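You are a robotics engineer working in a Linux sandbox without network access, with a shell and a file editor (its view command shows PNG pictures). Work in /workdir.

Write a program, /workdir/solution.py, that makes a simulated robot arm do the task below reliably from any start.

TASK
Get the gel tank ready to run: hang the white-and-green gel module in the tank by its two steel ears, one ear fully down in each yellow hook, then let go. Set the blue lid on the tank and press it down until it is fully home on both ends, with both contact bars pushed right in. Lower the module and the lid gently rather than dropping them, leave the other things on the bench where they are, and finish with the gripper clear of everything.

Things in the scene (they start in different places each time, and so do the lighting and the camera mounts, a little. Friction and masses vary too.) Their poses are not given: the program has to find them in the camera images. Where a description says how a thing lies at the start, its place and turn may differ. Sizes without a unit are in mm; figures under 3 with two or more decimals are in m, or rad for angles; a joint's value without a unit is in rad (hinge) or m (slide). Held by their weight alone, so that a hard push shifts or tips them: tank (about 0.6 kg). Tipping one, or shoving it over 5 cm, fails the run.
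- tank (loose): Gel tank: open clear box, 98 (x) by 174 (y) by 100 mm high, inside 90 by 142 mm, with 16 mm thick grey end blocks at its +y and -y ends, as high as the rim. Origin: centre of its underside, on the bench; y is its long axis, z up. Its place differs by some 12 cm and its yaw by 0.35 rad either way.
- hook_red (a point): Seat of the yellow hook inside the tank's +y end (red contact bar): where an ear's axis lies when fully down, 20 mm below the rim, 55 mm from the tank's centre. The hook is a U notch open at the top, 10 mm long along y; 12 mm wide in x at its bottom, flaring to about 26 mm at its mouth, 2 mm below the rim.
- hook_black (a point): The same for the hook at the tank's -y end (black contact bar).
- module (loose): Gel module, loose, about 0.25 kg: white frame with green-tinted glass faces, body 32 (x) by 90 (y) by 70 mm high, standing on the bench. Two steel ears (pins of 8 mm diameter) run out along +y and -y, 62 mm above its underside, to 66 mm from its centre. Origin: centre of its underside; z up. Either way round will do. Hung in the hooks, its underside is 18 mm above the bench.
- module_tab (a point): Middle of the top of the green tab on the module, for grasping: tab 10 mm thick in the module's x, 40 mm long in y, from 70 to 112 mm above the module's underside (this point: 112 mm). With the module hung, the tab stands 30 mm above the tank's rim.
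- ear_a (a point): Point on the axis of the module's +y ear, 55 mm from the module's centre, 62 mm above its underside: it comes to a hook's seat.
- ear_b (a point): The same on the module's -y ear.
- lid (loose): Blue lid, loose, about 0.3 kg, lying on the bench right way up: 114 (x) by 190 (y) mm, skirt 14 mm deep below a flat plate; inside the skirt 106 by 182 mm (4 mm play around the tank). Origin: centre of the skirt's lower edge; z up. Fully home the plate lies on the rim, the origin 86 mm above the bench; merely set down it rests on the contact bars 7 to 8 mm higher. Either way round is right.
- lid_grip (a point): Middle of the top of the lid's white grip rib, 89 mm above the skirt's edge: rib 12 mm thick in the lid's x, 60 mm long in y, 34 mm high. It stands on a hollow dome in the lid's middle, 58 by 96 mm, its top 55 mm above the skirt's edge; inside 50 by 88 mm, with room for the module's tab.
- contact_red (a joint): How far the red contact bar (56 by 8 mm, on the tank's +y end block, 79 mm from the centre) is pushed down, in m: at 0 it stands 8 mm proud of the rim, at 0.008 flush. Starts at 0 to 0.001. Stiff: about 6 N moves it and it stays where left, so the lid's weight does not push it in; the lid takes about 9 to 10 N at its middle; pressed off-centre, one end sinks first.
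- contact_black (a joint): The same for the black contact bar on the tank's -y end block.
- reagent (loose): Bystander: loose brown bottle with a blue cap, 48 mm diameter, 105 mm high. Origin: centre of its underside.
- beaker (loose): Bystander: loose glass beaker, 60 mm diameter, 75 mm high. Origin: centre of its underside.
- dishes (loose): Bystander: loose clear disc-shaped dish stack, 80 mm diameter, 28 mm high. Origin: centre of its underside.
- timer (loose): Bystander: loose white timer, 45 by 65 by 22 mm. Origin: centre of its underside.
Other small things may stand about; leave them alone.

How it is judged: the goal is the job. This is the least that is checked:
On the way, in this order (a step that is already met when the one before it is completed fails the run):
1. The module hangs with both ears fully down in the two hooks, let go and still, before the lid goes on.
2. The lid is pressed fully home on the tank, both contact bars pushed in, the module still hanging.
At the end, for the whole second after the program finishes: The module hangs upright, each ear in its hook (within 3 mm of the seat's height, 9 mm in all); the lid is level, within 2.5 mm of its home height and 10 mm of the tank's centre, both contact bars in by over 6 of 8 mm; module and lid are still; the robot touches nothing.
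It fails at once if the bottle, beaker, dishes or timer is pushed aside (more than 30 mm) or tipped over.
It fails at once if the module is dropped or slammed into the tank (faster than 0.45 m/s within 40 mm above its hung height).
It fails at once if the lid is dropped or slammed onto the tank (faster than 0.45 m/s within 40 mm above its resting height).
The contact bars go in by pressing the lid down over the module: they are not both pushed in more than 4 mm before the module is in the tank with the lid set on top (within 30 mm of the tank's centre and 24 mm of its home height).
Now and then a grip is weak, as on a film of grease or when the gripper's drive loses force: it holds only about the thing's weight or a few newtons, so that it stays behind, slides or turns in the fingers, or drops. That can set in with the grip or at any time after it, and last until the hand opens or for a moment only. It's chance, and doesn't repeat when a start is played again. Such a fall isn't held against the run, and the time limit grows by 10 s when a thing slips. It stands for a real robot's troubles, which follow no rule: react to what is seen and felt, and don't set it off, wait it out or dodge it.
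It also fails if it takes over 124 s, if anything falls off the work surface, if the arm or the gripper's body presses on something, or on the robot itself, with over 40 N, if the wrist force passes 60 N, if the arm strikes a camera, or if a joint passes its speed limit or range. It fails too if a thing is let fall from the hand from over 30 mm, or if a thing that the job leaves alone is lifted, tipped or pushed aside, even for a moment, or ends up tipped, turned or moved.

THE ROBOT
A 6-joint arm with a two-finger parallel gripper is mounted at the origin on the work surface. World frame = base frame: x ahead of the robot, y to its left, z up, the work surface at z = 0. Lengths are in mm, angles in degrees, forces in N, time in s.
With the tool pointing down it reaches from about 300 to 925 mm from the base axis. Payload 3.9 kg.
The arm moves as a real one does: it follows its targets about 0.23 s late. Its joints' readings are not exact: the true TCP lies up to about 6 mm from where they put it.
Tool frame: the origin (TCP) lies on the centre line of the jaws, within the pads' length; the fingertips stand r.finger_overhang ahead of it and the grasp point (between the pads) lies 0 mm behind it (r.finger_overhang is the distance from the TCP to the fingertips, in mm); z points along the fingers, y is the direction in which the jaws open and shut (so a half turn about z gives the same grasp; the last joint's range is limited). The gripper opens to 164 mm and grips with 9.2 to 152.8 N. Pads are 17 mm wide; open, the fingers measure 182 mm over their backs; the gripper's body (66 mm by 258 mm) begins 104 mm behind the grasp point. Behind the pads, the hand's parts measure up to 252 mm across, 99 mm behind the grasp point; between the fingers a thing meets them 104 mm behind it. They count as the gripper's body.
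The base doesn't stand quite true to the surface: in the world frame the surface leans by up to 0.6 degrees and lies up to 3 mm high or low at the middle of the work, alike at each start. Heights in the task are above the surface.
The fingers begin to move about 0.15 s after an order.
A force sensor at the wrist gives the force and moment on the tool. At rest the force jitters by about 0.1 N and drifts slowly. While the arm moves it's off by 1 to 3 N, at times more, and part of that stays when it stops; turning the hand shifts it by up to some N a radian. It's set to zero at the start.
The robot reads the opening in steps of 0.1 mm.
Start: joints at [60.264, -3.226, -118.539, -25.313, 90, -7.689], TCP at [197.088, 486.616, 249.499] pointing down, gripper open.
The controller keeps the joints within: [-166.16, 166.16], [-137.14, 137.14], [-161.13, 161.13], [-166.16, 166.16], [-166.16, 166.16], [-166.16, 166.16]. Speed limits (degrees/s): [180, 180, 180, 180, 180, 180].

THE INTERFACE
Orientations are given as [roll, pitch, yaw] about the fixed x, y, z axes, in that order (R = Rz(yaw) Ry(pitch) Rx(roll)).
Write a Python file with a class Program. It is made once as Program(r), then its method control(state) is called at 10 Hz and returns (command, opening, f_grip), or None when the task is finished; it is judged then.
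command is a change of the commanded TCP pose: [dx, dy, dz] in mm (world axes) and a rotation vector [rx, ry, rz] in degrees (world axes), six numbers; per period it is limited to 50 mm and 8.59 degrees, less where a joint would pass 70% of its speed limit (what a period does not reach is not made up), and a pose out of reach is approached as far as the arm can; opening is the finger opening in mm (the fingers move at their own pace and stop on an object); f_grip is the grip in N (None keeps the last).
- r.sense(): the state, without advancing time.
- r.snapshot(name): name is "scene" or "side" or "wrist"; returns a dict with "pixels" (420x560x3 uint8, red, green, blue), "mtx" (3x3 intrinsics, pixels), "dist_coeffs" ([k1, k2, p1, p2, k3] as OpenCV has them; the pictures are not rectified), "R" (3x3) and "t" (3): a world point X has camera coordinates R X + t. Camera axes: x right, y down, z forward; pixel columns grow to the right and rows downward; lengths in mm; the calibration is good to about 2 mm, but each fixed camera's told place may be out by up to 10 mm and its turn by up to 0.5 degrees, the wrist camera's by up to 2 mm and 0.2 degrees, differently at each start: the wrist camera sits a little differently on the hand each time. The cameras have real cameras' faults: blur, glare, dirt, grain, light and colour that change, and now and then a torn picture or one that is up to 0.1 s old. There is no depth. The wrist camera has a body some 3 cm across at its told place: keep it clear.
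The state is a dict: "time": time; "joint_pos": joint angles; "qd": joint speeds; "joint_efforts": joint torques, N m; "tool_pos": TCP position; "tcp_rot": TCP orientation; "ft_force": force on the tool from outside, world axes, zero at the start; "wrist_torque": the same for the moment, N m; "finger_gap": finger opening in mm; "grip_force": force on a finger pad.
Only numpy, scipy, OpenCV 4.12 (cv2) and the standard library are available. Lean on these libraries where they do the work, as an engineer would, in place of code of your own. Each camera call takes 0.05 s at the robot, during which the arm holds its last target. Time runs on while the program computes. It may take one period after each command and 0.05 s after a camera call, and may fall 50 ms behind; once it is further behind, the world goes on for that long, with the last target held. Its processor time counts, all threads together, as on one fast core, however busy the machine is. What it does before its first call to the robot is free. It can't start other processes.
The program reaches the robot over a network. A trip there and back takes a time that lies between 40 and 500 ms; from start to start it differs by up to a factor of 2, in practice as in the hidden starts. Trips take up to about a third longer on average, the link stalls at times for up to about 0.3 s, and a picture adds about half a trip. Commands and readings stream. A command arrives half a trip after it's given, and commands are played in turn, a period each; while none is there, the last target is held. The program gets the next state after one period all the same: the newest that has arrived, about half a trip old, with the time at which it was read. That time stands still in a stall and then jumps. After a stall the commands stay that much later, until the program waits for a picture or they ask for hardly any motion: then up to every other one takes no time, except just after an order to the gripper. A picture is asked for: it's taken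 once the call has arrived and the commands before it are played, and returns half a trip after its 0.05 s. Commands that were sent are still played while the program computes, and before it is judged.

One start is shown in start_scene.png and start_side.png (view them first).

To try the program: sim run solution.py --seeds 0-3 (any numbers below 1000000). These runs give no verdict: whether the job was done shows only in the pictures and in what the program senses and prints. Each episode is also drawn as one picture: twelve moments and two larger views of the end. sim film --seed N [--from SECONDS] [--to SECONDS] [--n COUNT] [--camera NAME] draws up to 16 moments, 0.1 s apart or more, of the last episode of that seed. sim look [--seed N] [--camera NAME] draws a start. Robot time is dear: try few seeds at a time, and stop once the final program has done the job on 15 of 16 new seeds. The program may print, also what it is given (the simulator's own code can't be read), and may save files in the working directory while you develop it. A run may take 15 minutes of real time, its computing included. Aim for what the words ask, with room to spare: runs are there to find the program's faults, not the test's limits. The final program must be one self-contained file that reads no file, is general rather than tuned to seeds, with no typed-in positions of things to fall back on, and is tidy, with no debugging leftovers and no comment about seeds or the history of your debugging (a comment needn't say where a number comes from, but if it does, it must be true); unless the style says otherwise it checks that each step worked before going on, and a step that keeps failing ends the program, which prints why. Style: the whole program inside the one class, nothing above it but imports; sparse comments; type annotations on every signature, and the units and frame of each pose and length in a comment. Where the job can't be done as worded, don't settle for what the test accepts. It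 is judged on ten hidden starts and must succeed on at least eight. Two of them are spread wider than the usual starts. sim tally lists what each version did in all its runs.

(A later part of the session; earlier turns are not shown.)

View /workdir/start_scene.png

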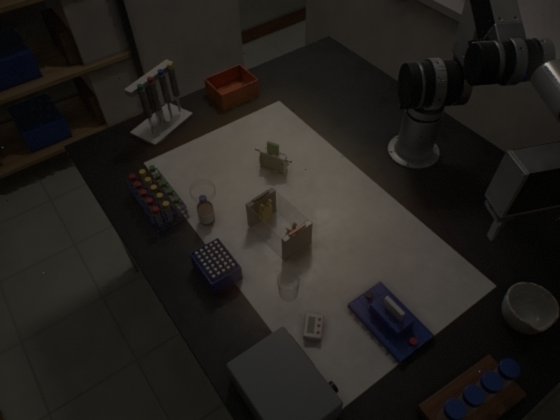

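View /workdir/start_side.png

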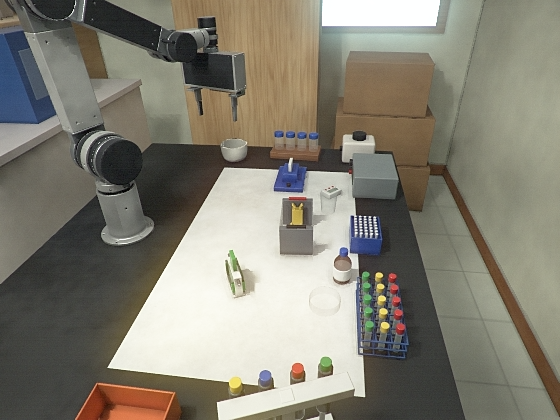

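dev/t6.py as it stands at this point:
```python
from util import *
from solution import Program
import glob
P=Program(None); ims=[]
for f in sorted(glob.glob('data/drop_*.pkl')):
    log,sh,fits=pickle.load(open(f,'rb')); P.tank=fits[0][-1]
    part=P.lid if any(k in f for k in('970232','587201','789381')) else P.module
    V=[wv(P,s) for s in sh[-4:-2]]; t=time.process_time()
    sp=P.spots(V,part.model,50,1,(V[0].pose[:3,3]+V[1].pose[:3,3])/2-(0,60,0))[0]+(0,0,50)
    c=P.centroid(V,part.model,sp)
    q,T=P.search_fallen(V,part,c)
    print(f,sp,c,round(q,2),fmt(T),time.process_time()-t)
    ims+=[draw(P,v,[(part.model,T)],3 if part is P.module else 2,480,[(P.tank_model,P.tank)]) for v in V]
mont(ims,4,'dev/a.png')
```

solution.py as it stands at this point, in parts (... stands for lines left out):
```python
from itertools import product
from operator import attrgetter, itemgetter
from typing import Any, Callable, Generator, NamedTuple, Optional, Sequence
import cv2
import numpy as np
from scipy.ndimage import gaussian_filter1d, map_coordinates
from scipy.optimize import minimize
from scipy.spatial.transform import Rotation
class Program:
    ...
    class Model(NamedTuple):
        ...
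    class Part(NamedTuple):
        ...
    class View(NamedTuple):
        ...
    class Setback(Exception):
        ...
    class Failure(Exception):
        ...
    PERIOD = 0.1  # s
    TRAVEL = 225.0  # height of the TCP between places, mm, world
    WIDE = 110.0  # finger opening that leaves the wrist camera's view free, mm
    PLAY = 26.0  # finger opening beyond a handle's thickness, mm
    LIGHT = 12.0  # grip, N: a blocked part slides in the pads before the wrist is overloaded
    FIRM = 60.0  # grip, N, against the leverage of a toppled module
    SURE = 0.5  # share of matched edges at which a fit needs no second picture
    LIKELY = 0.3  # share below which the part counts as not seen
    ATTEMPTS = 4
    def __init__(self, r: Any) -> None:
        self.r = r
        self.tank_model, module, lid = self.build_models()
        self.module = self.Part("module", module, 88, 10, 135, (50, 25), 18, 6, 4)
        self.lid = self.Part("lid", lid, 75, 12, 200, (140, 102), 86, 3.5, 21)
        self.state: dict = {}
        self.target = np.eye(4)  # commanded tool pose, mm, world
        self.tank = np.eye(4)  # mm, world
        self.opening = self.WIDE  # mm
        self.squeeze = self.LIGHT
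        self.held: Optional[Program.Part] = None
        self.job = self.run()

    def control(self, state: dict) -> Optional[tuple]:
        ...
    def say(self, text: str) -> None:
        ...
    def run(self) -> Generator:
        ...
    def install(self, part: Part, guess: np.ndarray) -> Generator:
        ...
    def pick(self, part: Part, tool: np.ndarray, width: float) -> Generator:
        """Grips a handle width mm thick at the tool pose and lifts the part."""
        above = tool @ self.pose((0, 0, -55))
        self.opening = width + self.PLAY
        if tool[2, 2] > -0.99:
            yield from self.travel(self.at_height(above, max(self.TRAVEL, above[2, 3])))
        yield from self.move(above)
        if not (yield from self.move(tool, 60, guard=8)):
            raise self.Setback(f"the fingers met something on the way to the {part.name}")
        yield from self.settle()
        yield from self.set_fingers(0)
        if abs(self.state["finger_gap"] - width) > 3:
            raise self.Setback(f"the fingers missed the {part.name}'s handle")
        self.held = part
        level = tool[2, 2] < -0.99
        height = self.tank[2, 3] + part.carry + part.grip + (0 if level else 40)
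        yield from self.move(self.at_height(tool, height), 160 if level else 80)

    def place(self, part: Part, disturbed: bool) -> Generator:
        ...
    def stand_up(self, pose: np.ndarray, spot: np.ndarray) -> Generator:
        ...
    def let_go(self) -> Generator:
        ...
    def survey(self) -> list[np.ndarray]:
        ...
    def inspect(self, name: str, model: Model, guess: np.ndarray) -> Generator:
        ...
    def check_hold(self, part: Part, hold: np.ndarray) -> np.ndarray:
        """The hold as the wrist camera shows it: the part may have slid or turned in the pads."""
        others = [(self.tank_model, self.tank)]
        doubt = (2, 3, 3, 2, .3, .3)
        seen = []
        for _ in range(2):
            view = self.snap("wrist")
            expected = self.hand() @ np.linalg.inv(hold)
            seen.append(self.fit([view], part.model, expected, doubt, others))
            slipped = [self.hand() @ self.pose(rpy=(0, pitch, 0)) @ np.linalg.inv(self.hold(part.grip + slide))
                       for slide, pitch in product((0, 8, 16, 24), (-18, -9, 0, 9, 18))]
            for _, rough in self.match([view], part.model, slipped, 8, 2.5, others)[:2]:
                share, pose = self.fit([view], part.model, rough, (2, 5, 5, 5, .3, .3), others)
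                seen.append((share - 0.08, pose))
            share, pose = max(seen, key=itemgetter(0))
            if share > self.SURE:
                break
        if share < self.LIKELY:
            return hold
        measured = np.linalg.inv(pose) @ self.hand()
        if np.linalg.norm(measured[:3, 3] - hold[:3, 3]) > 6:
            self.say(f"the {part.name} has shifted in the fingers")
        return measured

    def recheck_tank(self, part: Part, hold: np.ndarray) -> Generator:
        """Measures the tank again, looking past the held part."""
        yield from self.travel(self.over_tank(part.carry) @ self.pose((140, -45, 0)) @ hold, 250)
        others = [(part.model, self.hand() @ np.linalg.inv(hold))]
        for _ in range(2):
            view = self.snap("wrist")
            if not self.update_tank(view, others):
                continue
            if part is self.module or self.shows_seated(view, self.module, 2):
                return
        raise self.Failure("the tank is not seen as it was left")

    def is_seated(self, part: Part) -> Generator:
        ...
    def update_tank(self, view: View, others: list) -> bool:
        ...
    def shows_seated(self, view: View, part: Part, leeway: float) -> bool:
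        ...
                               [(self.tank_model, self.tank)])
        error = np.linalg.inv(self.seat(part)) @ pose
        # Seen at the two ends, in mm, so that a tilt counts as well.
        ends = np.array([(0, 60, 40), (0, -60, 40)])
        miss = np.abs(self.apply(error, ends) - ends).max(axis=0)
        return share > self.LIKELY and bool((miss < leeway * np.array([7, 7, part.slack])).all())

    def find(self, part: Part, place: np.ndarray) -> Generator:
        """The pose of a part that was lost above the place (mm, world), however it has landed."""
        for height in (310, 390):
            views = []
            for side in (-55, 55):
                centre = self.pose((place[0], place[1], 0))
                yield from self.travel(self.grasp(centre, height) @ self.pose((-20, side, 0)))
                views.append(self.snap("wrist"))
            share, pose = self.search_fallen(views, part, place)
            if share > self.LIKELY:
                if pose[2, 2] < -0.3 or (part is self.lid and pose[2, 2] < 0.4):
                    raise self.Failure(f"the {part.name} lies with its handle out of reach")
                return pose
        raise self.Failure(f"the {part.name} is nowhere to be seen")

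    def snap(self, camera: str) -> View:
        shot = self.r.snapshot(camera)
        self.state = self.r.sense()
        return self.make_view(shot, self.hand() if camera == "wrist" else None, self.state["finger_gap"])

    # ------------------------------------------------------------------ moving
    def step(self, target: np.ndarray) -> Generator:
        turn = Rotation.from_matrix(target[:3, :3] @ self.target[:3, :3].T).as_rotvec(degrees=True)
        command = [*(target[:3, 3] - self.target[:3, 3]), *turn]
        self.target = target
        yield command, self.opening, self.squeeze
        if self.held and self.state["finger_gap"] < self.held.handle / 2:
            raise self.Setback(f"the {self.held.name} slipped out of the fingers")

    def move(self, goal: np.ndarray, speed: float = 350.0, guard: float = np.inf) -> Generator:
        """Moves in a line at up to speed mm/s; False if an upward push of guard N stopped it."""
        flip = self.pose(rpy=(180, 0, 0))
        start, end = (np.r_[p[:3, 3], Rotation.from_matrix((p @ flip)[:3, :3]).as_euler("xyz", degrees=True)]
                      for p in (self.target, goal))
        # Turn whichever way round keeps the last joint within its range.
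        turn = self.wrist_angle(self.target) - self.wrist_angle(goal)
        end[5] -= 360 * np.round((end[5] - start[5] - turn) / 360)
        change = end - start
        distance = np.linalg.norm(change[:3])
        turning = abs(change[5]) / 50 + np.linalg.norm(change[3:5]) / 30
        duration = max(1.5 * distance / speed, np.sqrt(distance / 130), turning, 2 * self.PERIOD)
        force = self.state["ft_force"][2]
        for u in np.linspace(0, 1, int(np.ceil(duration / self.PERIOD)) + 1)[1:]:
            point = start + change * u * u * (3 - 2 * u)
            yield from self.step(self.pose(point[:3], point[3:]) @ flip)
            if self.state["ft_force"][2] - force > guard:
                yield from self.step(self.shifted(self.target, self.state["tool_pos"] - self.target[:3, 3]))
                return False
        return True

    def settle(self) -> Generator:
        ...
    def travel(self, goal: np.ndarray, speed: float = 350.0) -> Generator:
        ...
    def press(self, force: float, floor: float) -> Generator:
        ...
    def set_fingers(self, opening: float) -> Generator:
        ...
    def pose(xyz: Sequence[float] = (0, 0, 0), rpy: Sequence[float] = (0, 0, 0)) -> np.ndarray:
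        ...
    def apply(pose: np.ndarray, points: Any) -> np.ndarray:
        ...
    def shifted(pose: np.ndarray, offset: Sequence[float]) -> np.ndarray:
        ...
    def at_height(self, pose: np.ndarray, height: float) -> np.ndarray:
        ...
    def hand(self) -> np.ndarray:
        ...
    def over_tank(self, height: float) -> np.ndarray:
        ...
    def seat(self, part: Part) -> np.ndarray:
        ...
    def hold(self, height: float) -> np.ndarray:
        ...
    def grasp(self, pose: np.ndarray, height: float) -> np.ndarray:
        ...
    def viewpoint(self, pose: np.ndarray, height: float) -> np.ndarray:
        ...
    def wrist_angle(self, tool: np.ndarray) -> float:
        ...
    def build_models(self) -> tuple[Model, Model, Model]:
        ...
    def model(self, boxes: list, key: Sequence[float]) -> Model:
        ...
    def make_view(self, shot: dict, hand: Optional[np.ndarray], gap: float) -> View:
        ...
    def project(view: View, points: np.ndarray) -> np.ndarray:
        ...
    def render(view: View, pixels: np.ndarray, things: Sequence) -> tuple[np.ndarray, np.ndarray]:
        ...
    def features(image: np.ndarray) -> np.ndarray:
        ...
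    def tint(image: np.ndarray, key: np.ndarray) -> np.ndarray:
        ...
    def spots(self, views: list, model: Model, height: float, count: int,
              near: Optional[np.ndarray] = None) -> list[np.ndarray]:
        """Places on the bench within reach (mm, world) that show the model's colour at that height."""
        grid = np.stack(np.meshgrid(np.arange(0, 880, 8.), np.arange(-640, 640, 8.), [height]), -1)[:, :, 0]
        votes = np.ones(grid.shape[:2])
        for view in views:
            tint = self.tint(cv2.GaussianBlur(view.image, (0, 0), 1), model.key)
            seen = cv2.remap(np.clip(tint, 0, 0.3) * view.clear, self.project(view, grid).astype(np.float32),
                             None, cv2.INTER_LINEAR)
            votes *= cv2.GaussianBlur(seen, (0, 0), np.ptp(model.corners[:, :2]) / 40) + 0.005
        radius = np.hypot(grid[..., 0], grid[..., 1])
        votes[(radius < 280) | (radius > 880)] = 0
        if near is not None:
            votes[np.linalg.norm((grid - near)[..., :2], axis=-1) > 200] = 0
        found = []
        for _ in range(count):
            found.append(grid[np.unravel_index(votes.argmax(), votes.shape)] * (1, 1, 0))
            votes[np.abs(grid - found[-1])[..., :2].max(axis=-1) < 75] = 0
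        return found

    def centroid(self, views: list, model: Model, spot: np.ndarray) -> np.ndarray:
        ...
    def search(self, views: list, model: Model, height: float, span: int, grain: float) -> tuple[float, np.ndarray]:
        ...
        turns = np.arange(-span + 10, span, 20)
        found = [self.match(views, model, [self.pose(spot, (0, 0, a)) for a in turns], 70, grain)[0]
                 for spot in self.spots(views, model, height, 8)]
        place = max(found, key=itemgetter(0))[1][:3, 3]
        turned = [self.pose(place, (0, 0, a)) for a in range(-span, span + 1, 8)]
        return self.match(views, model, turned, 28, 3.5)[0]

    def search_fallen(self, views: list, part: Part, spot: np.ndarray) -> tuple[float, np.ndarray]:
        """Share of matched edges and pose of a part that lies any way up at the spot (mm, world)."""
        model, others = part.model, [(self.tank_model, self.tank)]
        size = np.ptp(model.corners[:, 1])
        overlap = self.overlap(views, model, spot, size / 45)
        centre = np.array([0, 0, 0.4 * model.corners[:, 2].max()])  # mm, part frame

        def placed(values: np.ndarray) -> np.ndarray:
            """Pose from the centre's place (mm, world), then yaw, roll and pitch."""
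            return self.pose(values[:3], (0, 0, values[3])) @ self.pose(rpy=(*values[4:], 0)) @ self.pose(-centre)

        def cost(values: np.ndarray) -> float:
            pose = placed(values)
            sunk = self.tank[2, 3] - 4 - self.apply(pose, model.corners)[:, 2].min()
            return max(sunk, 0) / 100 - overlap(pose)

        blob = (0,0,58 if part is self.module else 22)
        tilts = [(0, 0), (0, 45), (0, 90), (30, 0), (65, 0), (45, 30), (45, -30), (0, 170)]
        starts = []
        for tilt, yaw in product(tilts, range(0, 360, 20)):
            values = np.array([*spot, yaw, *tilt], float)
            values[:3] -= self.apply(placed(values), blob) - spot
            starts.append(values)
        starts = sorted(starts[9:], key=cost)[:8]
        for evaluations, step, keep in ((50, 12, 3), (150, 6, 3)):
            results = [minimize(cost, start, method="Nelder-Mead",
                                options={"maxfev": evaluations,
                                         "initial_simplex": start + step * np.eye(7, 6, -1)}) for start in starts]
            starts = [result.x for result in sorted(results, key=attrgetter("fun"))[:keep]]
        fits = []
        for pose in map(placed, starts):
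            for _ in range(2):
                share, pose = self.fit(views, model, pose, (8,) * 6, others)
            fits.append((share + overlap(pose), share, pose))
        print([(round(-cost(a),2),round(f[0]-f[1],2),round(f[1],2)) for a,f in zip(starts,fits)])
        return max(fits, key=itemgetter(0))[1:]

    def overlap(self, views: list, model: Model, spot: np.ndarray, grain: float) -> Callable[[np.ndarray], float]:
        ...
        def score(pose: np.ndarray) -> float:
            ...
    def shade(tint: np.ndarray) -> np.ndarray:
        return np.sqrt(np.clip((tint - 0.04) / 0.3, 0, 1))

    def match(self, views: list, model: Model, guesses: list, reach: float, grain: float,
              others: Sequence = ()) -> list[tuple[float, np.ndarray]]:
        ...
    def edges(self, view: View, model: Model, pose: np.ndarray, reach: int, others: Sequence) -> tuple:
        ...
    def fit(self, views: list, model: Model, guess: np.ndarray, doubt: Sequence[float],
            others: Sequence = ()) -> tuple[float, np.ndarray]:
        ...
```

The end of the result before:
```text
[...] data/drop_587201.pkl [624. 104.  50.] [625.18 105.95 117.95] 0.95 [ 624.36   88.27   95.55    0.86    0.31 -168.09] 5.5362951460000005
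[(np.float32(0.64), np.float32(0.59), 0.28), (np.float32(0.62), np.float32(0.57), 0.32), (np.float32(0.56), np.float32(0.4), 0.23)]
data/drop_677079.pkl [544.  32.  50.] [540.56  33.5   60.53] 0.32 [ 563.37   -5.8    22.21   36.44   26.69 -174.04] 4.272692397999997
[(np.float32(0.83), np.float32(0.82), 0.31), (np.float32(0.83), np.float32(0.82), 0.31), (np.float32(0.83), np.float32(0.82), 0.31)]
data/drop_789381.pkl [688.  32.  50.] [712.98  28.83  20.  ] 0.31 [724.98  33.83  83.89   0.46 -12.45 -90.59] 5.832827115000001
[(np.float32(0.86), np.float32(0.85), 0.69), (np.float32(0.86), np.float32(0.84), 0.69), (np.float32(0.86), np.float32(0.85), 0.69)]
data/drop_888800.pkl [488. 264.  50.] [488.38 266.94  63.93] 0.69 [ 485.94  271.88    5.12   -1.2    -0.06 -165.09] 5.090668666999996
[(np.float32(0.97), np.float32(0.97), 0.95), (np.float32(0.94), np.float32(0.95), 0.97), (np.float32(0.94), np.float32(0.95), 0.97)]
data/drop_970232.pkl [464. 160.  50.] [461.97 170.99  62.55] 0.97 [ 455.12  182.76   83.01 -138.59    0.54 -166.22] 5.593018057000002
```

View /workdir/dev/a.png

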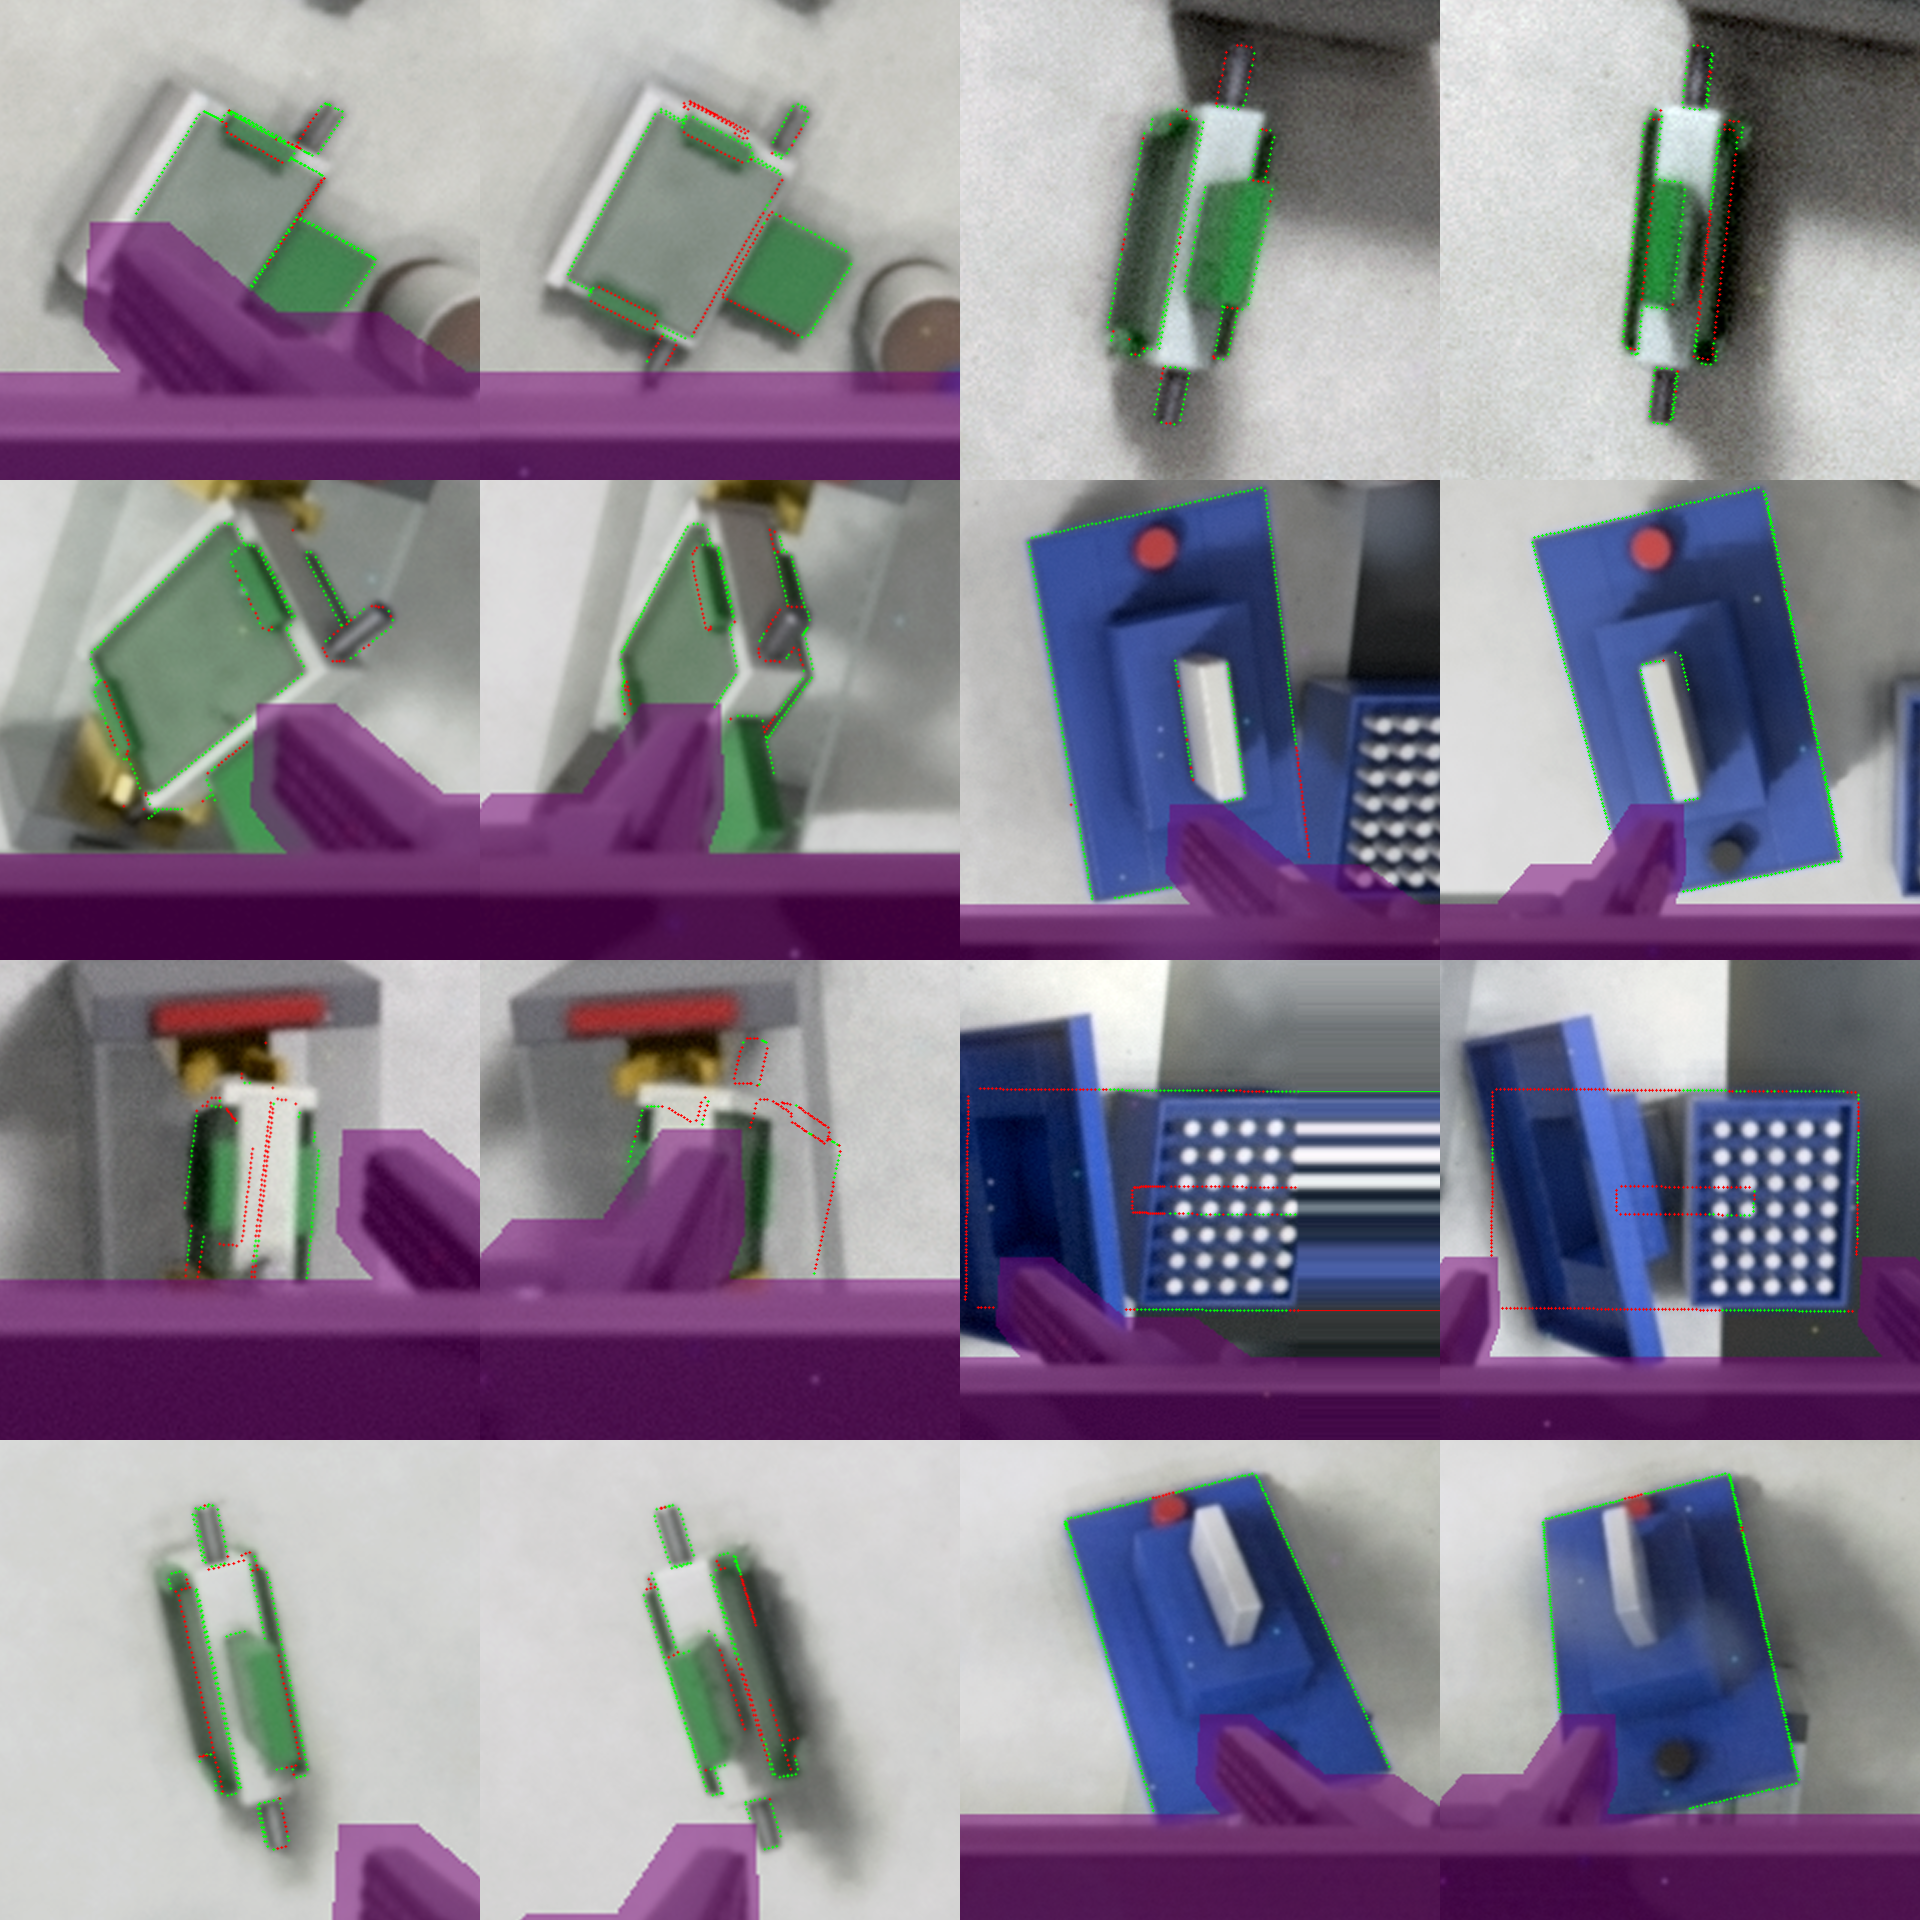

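```bash
cd /workdir; python3 - <<'E'
s=open('/workdir/solution.py').read()
def rep(a,b):
    global s
    assert a in s,a; s=s.replace(a,b)
a=s.index("    def find("); b=s.index("    def snap(")
s=s[:a]+'''    def find(self, part: Part, place: np.ndarray) -> Generator:
        """The pose of a part that was lost above the place (mm, world), however it has landed."""
        for height in (310, 360):
            yield from self.travel(self.viewpoint(self.pose((*place[:2], 0)), height + 30))
            spot = self.spots([self.snap("wrist")], part.model, 60, 1, place)[0]
            views = []
            for side in (-55, 95):
                yield from self.travel(self.viewpoint(self.pose(spot), height) @ self.pose((-10, side, 0)))
                views.append(self.snap("wrist"))
            place = self.centroid(views, part.model, spot + (0, 0, 60))
            share, pose = self.search_fallen(views, part.model, place)
            if share > 0.45:
                return pose
        raise self.Failure(f"the {part.name} is not seen lying in any way that it can be picked up")

'''+s[b:]
rep("def search_fallen(self, views: list, part: Part, spot","def search_fallen(self, views: list, model: Model, spot")
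rep('''        model, others = part.model, [(self.tank_model, self.tank)]
        size = np.ptp(model.corners[:, 1])
        overlap = self.overlap(views, model, spot, size / 45)
        centre = np.array([0, 0, 0.4 * model.corners[:, 2].max()])  # mm, part frame
''','''        overlap = self.overlap(views, model, spot, np.ptp(model.corners[:, 1]) / 45)
        centre = model.corners[np.repeat((model.colour == model.key).all(axis=1), 8)].mean(axis=0)  # mm, part frame
''')
rep("return max(sunk, 0) / 100 - overlap(pose)","return max(sunk, 0) / 100 + max(-pose[2, 2] - 0.2, 0) - overlap(pose)")
rep('''        blob = (0,0,58 if part is self.module else 22)
''','')
rep(''', (45, -30), (0, 170)]
        starts = []
        for tilt, yaw in product(tilts, range(0, 360, 20)):
            values = np.array([*spot, yaw, *tilt], float)
            values[:3] -= self.apply(placed(values), blob) - spot
            starts.append(values)
        starts = sorted(starts[9:], key=cost)[:8]
        for evaluations, step, keep in ((50, 12, 3), (150, 6, 3)):
''',''', (45, -30)]
        starts = [np.array([*spot, yaw, *tilt]) for tilt in tilts for yaw in range(0, 360 if any(tilt) else 180, 20)]
        starts = sorted(starts, key=cost)[:10]
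        for evaluations, step in ((50, 12), (150, 6)):
''')
rep('key=attrgetter("fun"))[:keep]','key=attrgetter("fun"))[:3]')
rep("(8,) * 6, others)","(8,) * 6, [(self.tank_model, self.tank)])")
rep("        print([(round(-cost(a),2),round(f[0]-f[1],2),round(f[1],2)) for a,f in zip(starts,fits)])\n","")
rep("        return np.sqrt(np.clip((tint","        \"\"\"From a tint to 0..1, faint ones counting for more.\"\"\"\n        return np.sqrt(np.clip((tint")
rep("axis=-1) > 200] = 0","axis=-1) > 170] = 0")
rep("share - 0.08","share - 0.1")
rep("75, 12, 200, (140, 102)","75, 12, 150, (120, 102)")
rep('''        yield from self.travel(self.over_tank(part.carry) @ self.pose((140, -45, 0)) @ hold, 250)
''','''        aside = -150 if self.tank[0, 3] > 600 else 140  # mm, tank frame: where the arm has room
        yield from self.travel(self.over_tank(part.carry) @ self.pose((aside, -45, 0)) @ hold, 250)
''')
a=s.index("    def move("); b=s.index("        force = self.state[\"ft_force\"][2]\n        for u")
s=s[:a]+'''    def move(self, goal: np.ndarray, speed: float = 350.0, guard: float = np.inf) -> Generator:
        """Moves at up to speed mm/s; False if an upward push of guard N stopped it.

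        The path swings about the base, so it keeps its distance from what stands there.
        """
        flip = self.pose(rpy=(180, 0, 0))
        start, end = (np.r_[np.hypot(p[0, 3], p[1, 3]), np.arctan2(p[1, 3], p[0, 3]), p[2, 3],
                            Rotation.from_matrix((p @ flip)[:3, :3]).as_euler("xyz", degrees=True)]
                      for p in (self.target, goal))
        # Turn whichever way round keeps the last joint within its range.
        turn = self.wrist_angle(self.target) - self.wrist_angle(goal)
        end[5] -= 360 * np.round((end[5] - start[5] - turn) / 360)
        change = end - start
        distance = np.linalg.norm(change[:3] * (1, (start[0] + end[0]) / 2, 1))
        turning = max(abs(change[5]), abs(turn)) / 60 + np.linalg.norm(change[3:5]) / 30
        duration = max(1.5 * distance / speed, np.sqrt(distance / 130), turning, 2 * self.PERIOD)
'''+s[b:]
rep('''            point = start + change * u * u * (3 - 2 * u)
            yield from self.step(self.pose(point[:3], point[3:]) @ flip)
''','''            radius, bearing, height, *angles = start + change * u * u * (3 - 2 * u)
            yield from self.step(self.pose((radius * np.cos(bearing), radius * np.sin(bearing), height), angles) @ flip)
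''')
rep('''        above = tool @ self.pose((0, 0, -55))
        self.opening = width + self.PLAY
        if tool[2, 2] > -0.99:
''','''        body = self.apply(tool, list(product((-33, 33), (-129, 129), [-104])))  # mm, world
        if body[:, 2].min() < 55:
            raise self.Failure(f"the {part.name} lies with its handle out of reach")
        above = tool @ self.pose((0, 0, -55))
        level = tool[2, 2] < -0.99
        self.opening = width + self.PLAY
        if not level:
''')
rep('''        self.held = part
        level = tool[2, 2] < -0.99
''','''        self.held = part
''')
open('/workdir/solution.py','w').write(s)
E
sed -i 's/search_fallen(V,part,c)/search_fallen(V,part.model,c)/' dev/t6.py; python3 dev/t6.py
cat > dev/inj2.py <<'E'
class _Inj(_Log):
    done=False
    def step(s,t):
        yield from super().step(t)
        k=int(s.r.shots[0]['pixels'].astype(np.int64).sum()%100000) if s.r.shots else 0
        name,dist={12918:('module',230),77079:('module',60),80451:('module',20),70232:('lid',130),87201:('lid',10),35273:('module',120)}.get(k,('',0))
        if s.held and s.held.name==name and t[2,3]>215 and not s.done:
            if np.linalg.norm(t[:2,3]-s.tank[:2,3])<dist:
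                s.done=True; s.opening=s.held.handle+1.5; s.left=4; print('  INJECT',s.state['time'])
        if s.done and getattr(s,'left',0)>0:
            s.left-=1
            if s.left==0: s.opening=0
Program=_Inj
E
python3 dev/mk.py dev/inj2.py; sim run dev/run.py --seeds 2,3,4,6
```

```text
data/drop_212918.pkl [632. 192.  50.] [628.68 192.22  58.31] 0.2 [ 650.54  224.52   36.91 -179.84   72.2    42.99] 5.49092561
data/drop_511123.pkl [472. -64.  50.] [471.39 -66.49  51.24] 0.72 [471.26 -66.11   3.53   0.78   0.06  -7.87] 5.667347739999999
data/drop_580451.pkl [ 552. -104.   50.] [551.48 -85.72  92.09] 0.77 [544.52 -49.74  77.91  39.13  28.02 -10.78] 5.916601685999998
data/drop_587201.pkl [624. 104.  50.] [625.18 105.95 117.95] 0.95 [624.36  88.27  95.56  -0.87  -0.31  11.9 ] 6.179188114999999
data/drop_677079.pkl [544.  32.  50.] [540.56  33.5   60.53] 0.64 [537.61  81.    74.85  80.42  -3.91  -1.59] 4.684343760000001
data/drop_789381.pkl [688.  32.  50.] [712.98  28.83  20.  ] 0.29 [705.33  36.    92.19   4.69   7.84  89.71] 6.359184013
data/drop_888800.pkl [488. 264.  50.] [488.38 266.94  63.93] 0.69 [ 485.96  271.89    5.11   -1.23   -0.07 -165.05] 5.506878434000001
data/drop_970232.pkl [464. 160.  50.] [461.97 170.99  62.55] 0.95 [457.99 171.38  69.64 -41.65  -0.17  13.4 ] 5.652194294999994
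seed 2: ran (42.03 s, 4.19 s of it while the program computed)
  peaks (forces smoothed over 0.04 s; joint_speed as a share of its limit): {'wrist_N': 3.87, 'joint_speed': 0.21}
  printed:
      7.3 fit tank 0.76 [606.1 18.3 4.0 0.2 0.1 -16.1] d[1.7 1.8 4.0 0.2 0.1 -0.1]
      11.0 fit mod 0.81 [465.0 408.4 5.9 0.1 -0.0 -22.1] d[0.3 3.5 5.9 0.1 -0.0 3.4]
      INJECT 17.9
      low grip force 18.7 0.0
    19 s: the module slipped out of the fingers
      29.1 fit mod 0.15 [623.0 158.9 20.0 8.5 0.8 138.1] d[-3.0 -5.5 3.5 -2.6 2.6 -4.3]
      29.1 fit mod 0.17 [620.9 155.1 9.1 11.7 -0.2 137.9] d[-0.8 2.6 -11.4 3.2 -1.0 -0.1]
      29.1 fit mod 0.20 [625.4 154.5 19.5 6.7 0.5 168.2] d[3.2 3.4 8.7 1.4 -0.8 -10.6]
      29.1 fit mod 0.18 [627.7 162.4 21.3 3.0 0.7 167.8] d[-0.6 -8.0 2.7 -3.8 0.1 -0.3]
      29.1 fit mod 0.19 [629.8 163.9 26.8 1.9 1.4 164.7] d[4.9 -7.0 -7.1 -5.0 -1.3 13.2]
      29.1 fit mod 0.21 [628.5 164.6 23.6 1.7 1.0 168.0] d[1.6 -0.5 -3.2 -0.2 -0.3 3.2]
      39.2 fit mod 0.18 [615.9 187.3 8.3 11.5 10.3 -3.4] d[-8.8 2.3 -12.9 4.1 6.3 -7.7]
      39.2 fit mod 0.22 [609.4 193.4 -5.8 15.7 17.3 -5.2] d[-4.3 2.6 -16.0 4.5 6.6 -3.2]
      39.2 fit mod 0.25 [626.2 156.9 20.4 7.1 0.5 168.0] d[6.1 4.9 -10.8 4.0 -2.1 -6.8]
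      39.2 fit mod 0.25 [625.6 156.0 18.6 8.0 0.3 167.8] d[0.4 0.8 -1.9 0.9 -0.2 -0.2]
      39.2 fit mod 0.14 [619.6 175.5 37.1 1.6 -5.7 143.1] d[7.4 -17.7 -3.4 -8.8 -2.9 2.6]
      39.2 fit mod 0.42 [605.6 179.2 8.9 0.8 -10.9 152.8] d[10.5 4.6 -29.5 0.1 -5.0 9.7]
    39 s: giving up: the module is not seen lying in any way that it can be picked up
      id 212918
seed 3: stopped at 35.22 s: the force at the wrist passed 60 N (35.22 s, 2.86 s of it while the program computed)
  peaks (forces smoothed over 0.04 s; joint_speed as a share of its limit): {'wrist_N': 60.5, 'joint_speed': 0.26}
  printed:
      7.0 fit tank 0.72 [529.7 32.3 5.4 0.3 0.1 3.6] d[0.0 0.6 5.4 0.3 0.1 3.6]
      10.1 fit mod 0.60 [552.4 228.3 4.8 0.1 0.0 -16.1] d[1.0 0.7 4.8 0.1 0.0 1.9]
      INJECT 16.5917
      low grip force 17.4 0.0
    18 s: the module slipped out of the fingers
      27.1 fit mod 0.74 [537.4 63.8 69.9 57.8 22.5 -13.2] d[-1.2 3.8 0.1 3.5 1.0 -0.0]
      27.1 fit mod 0.74 [537.4 63.8 70.0 57.8 22.5 -13.2] d[-0.1 0.1 0.1 0.0 0.0 -0.0]
      27.1 fit mod 0.74 [537.4 63.8 69.9 57.7 22.5 -13.2] d[-1.1 4.0 -0.1 3.9 0.8 0.3]
      27.1 fit mod 0.74 [537.4 63.8 70.0 57.8 22.5 -13.2] d[-0.1 0.1 0.1 0.0 0.0 -0.0]
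      27.1 fit mod 0.74 [537.4 63.8 70.0 57.8 22.5 -13.2] d[0.9 -3.2 0.8 -1.3 -0.7 -1.2]
      27.1 fit mod 0.74 [537.4 63.8 70.0 57.8 22.5 -13.2] d[-0.0 -0.0 0.0 -0.0 -0.0 -0.0]
seed 4: ran (89.62 s, 3.24 s of it while the program computed)
  peaks (forces smoothed over 0.04 s; joint_speed as a share of its limit): {'wrist_N': 23.92, 'joint_speed': 0.21}
  printed:
      7.3 fit tank 0.66 [554.6 -74.1 2.3 0.3 0.0 -16.2] d[0.9 -1.6 2.3 0.3 0.0 -0.2]
      10.6 fit mod 0.58 [509.3 249.7 4.9 0.0 0.1 -17.3] d[-3.0 -2.2 4.9 0.0 0.1 0.7]
      INJECT 17.675
      low grip force 18.4 0.0
    19 s: the module slipped out of the fingers
      27.7 fit mod 0.67 [558.7 -55.1 77.2 39.3 -1.0 -14.9] d[2.8 4.0 -0.8 3.3 -2.1 2.4]
      27.7 fit mod 0.67 [558.7 -55.0 77.2 39.3 -1.0 -14.9] d[0.0 0.0 -0.0 0.0 -0.0 -0.0]
      27.7 fit mod 0.67 [558.7 -55.0 77.2 39.4 -1.0 -14.9] d[2.5 -0.1 2.1 -1.6 -1.6 3.1]
      27.7 fit mod 0.67 [558.7 -55.0 77.2 39.4 -1.0 -14.9] d[0.0 -0.0 0.0 -0.0 -0.0 0.0]
      27.7 fit mod 0.67 [558.7 -55.0 77.2 39.4 -1.0 -14.9] d[2.6 -4.5 -1.1 -3.4 -1.7 2.9]
      27.7 fit mod 0.67 [558.7 -55.0 77.2 39.3 -1.0 -14.9] d[0.0 -0.1 -0.0 -0.1 0.0 0.0]
      41.6 fit tank 0.73 [553.4 -76.1 2.3 0.3 0.0 -16.3] d[-1.2 -0.0 -0.0 0.0 -0.0 -0.1]
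      44.5 fit mod 0.88 [553.5 -76.9 137.6 1.0 -0.2 -16.3] d[0.1 -0.6 -0.3 0.7 -0.2 0.0]
      44.5 fit mod 0.88 [554.4 -73.7 136.4 3.8 -0.2 -16.2] d[0.1 2.8 -1.5 3.5 -0.2 0.0]
      44.5 fit mod 0.90 [554.5 -73.7 133.6 4.2 -0.2 -16.2] d[0.2 2.8 3.7 3.8 -0.2 0.0]
      48.4 fit mod 0.81 [553.8 -75.8 53.6 0.3 -0.2 -16.2] d[0.2 0.1 0.8 -0.1 -0.2 0.1]
      48.4 fit mod 0.82 [553.6 -75.6 53.8 0.4 0.0 -16.2] d[0.1 -0.3 0.7 0.7 -0.2 0.1]
      48.4 fit mod 0.81 [553.4 -76.6 50.3 0.3 0.1 -16.2] d[0.2 -1.4 5.2 0.7 -0.2 0.1]
      60.1 fit tank 0.73 [554.0 -75.4 2.3 0.3 0.0 -16.4] d[0.3 0.8 -0.0 0.0 0.0 -0.1]
      60.1 fit mod 0.80 [553.6 -75.7 20.1 -0.2 -0.4 -16.3] d[-0.2 -0.3 -0.2 -0.5 -0.4 0.0]
      63.3 fit lid 0.92 [553.4 -387.6 1.1 0.1 -0.5 -4.2] d[-0.7 0.1 1.1 0.1 -0.5 -2.2]
      72.5 fit lid 0.95 [554.0 -76.4 151.3 0.8 0.1 -16.3] d[0.1 -0.6 -1.5 0.4 0.1 0.0]
      72.5 fit lid 0.95 [554.0 -76.4 151.2 0.9 0.1 -16.3] d[0.1 -0.5 -1.6 0.5 0.1 0.0]
      72.5 fit lid 0.96 [554.1 -76.2 150.8 1.3 0.1 -16.3] d[-0.2 -4.3 5.7 -8.1 0.0 0.0]
      75.2 fit lid 0.96 [554.1 -75.6 122.9 0.5 0.1 -16.4] d[0.0 0.0 0.0 0.1 0.0 0.0]
      75.2 fit lid 0.95 [554.1 -75.6 122.9 0.4 0.0 -16.4] d[0.2 -0.6 -1.5 0.4 0.1 0.1]
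      75.2 fit lid 0.96 [554.2 -75.5 122.5 0.9 -0.0 -16.4] d[-0.2 -4.3 5.9 -8.1 0.0 0.0]
      88.1 fit lid 0.93 [554.0 -74.7 87.8 0.3 -0.4 -16.3] d[-0.3 1.2 -0.5 0.0 -0.5 0.0]
    88 s: done: the module hangs in its hooks and the lid is home
      id 580451
seed 6: ran (84.54 s, 3.24 s of it while the program computed)
  peaks (forces smoothed over 0.04 s; joint_speed as a share of its limit): {'wrist_N': 29.34, 'joint_speed': 0.25}
  printed:
      6.3 fit tank 0.83 [479.7 60.4 6.3 0.2 -0.0 -4.6] d[-2.7 1.4 6.3 0.2 -0.0 -4.1]
      9.3 fit mod 0.77 [611.4 -205.6 5.0 0.0 0.2 -13.5] d[0.0 0.1 5.0 0.0 0.2 -3.0]
      18.0 fit mod 0.73 [480.4 60.0 141.9 0.5 -0.2 -4.6] d[0.5 -0.3 0.0 0.2 -0.2 -0.0]
      18.0 fit mod 0.72 [480.4 60.0 141.8 0.6 -0.3 -4.6] d[0.5 -0.2 -0.1 0.3 -0.3 -0.0]
      18.0 fit mod 0.71 [480.8 62.9 137.7 3.1 -0.2 -4.6] d[0.7 2.6 3.8 2.8 -0.2 -0.0]
      21.9 fit mod 0.71 [480.0 61.0 57.4 0.6 -0.2 -4.7] d[0.0 0.3 0.5 0.3 -0.2 -0.1]
      21.9 fit mod 0.70 [479.9 61.4 56.8 1.0 -0.0 -4.6] d[0.5 0.3 -0.1 0.9 -0.2 -0.1]
      21.9 fit mod 0.71 [480.1 62.1 54.2 2.0 0.0 -4.6] d[0.6 1.1 5.3 1.9 -0.2 -0.1]
      32.2 fit tank 0.76 [479.8 60.5 6.3 0.2 0.0 -4.6] d[0.1 0.1 -0.0 0.0 0.0 -0.1]
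      32.2 fit mod 0.68 [478.8 61.1 23.3 0.4 0.7 -4.6] d[-1.1 0.6 -1.0 0.2 0.7 0.0]
      35.3 fit lid 1.00 [373.3 342.6 9.4 0.1 -0.7 38.2] d[-0.2 1.1 9.4 0.1 -0.7 0.2]
      INJECT 41.825
      low grip force 42.4 0.0
    43 s: the lid slipped out of the fingers
      51.8 fit lid 0.90 [453.6 190.3 63.1 36.4 0.4 -167.3] d[-0.6 -1.5 -2.2 -1.1 1.0 -0.6]
      51.8 fit lid 0.90 [453.6 190.3 63.0 36.4 0.4 -167.3] d[0.0 -0.0 -0.0 -0.0 -0.0 -0.0]
      51.8 fit lid 0.90 [453.6 190.3 63.1 36.4 0.4 -167.3] d[-0.0 -3.0 -3.2 -1.6 0.7 -0.6]
      51.8 fit lid 0.90 [453.6 190.3 63.1 36.4 0.4 -167.3] d[0.0 -0.0 -0.0 -0.0 -0.0 -0.0]
      51.8 fit lid 0.90 [453.6 190.3 63.1 36.4 0.4 -167.3] d[0.0 -3.3 -4.0 -2.0 0.5 -0.9]
      51.8 fit lid 0.90 [453.6 190.3 63.1 36.4 0.4 -167.3] d[-0.0 -0.0 -0.0 -0.0 -0.0 -0.0]
      65.8 fit tank 0.73 [479.8 60.0 6.2 0.3 -0.0 -4.5] d[0.0 -0.5 -0.1 0.0 -0.0 0.2]
      65.8 fit mod 0.68 [479.0 55.3 24.2 0.4 0.8 -3.9] d[-0.5 -4.6 -0.0 0.2 0.8 0.6]
      68.5 fit lid 0.98 [480.5 61.6 155.1 0.9 0.0 -4.5] d[0.4 1.9 -1.7 0.6 0.1 -0.0]
      68.5 fit lid 0.98 [480.5 61.7 154.8 1.4 0.0 -4.5] d[-0.0 -4.1 -2.4 -7.9 0.0 -0.0]
      68.5 fit lid 0.98 [480.5 61.6 155.0 1.1 0.0 -4.5] d[0.6 -0.0 -1.9 0.8 0.0 -0.0]
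      71.0 fit lid 0.99 [479.9 59.9 126.7 0.6 0.0 -4.5] d[-0.0 0.0 -0.1 0.3 0.0 -0.0]
      71.0 fit lid 0.99 [479.9 59.9 126.7 0.6 -0.0 -4.5] d[0.6 -0.1 -1.9 0.8 0.1 -0.0]
      71.0 fit lid 0.99 [480.0 60.0 126.6 0.8 -0.0 -4.5] d[-0.1 -4.2 -2.3 -7.9 0.1 -0.0]
      83.1 fit lid 1.00 [479.8 60.6 91.7 0.4 -0.4 -4.5] d[-0.1 1.1 -0.5 0.1 -0.4 0.0]
    83 s: done: the module hangs in its hooks and the lid is home
      id 970232
seed 2 drawn, picture: /workdir/pics/film_49_2.png
seed 3 drawn, picture: /workdir/pics/film_49_3.png
seed 4 drawn, picture: /workdir/pics/film_49_4.png
seed 6 drawn, picture: /workdir/pics/film_49_6.png
4 run
```

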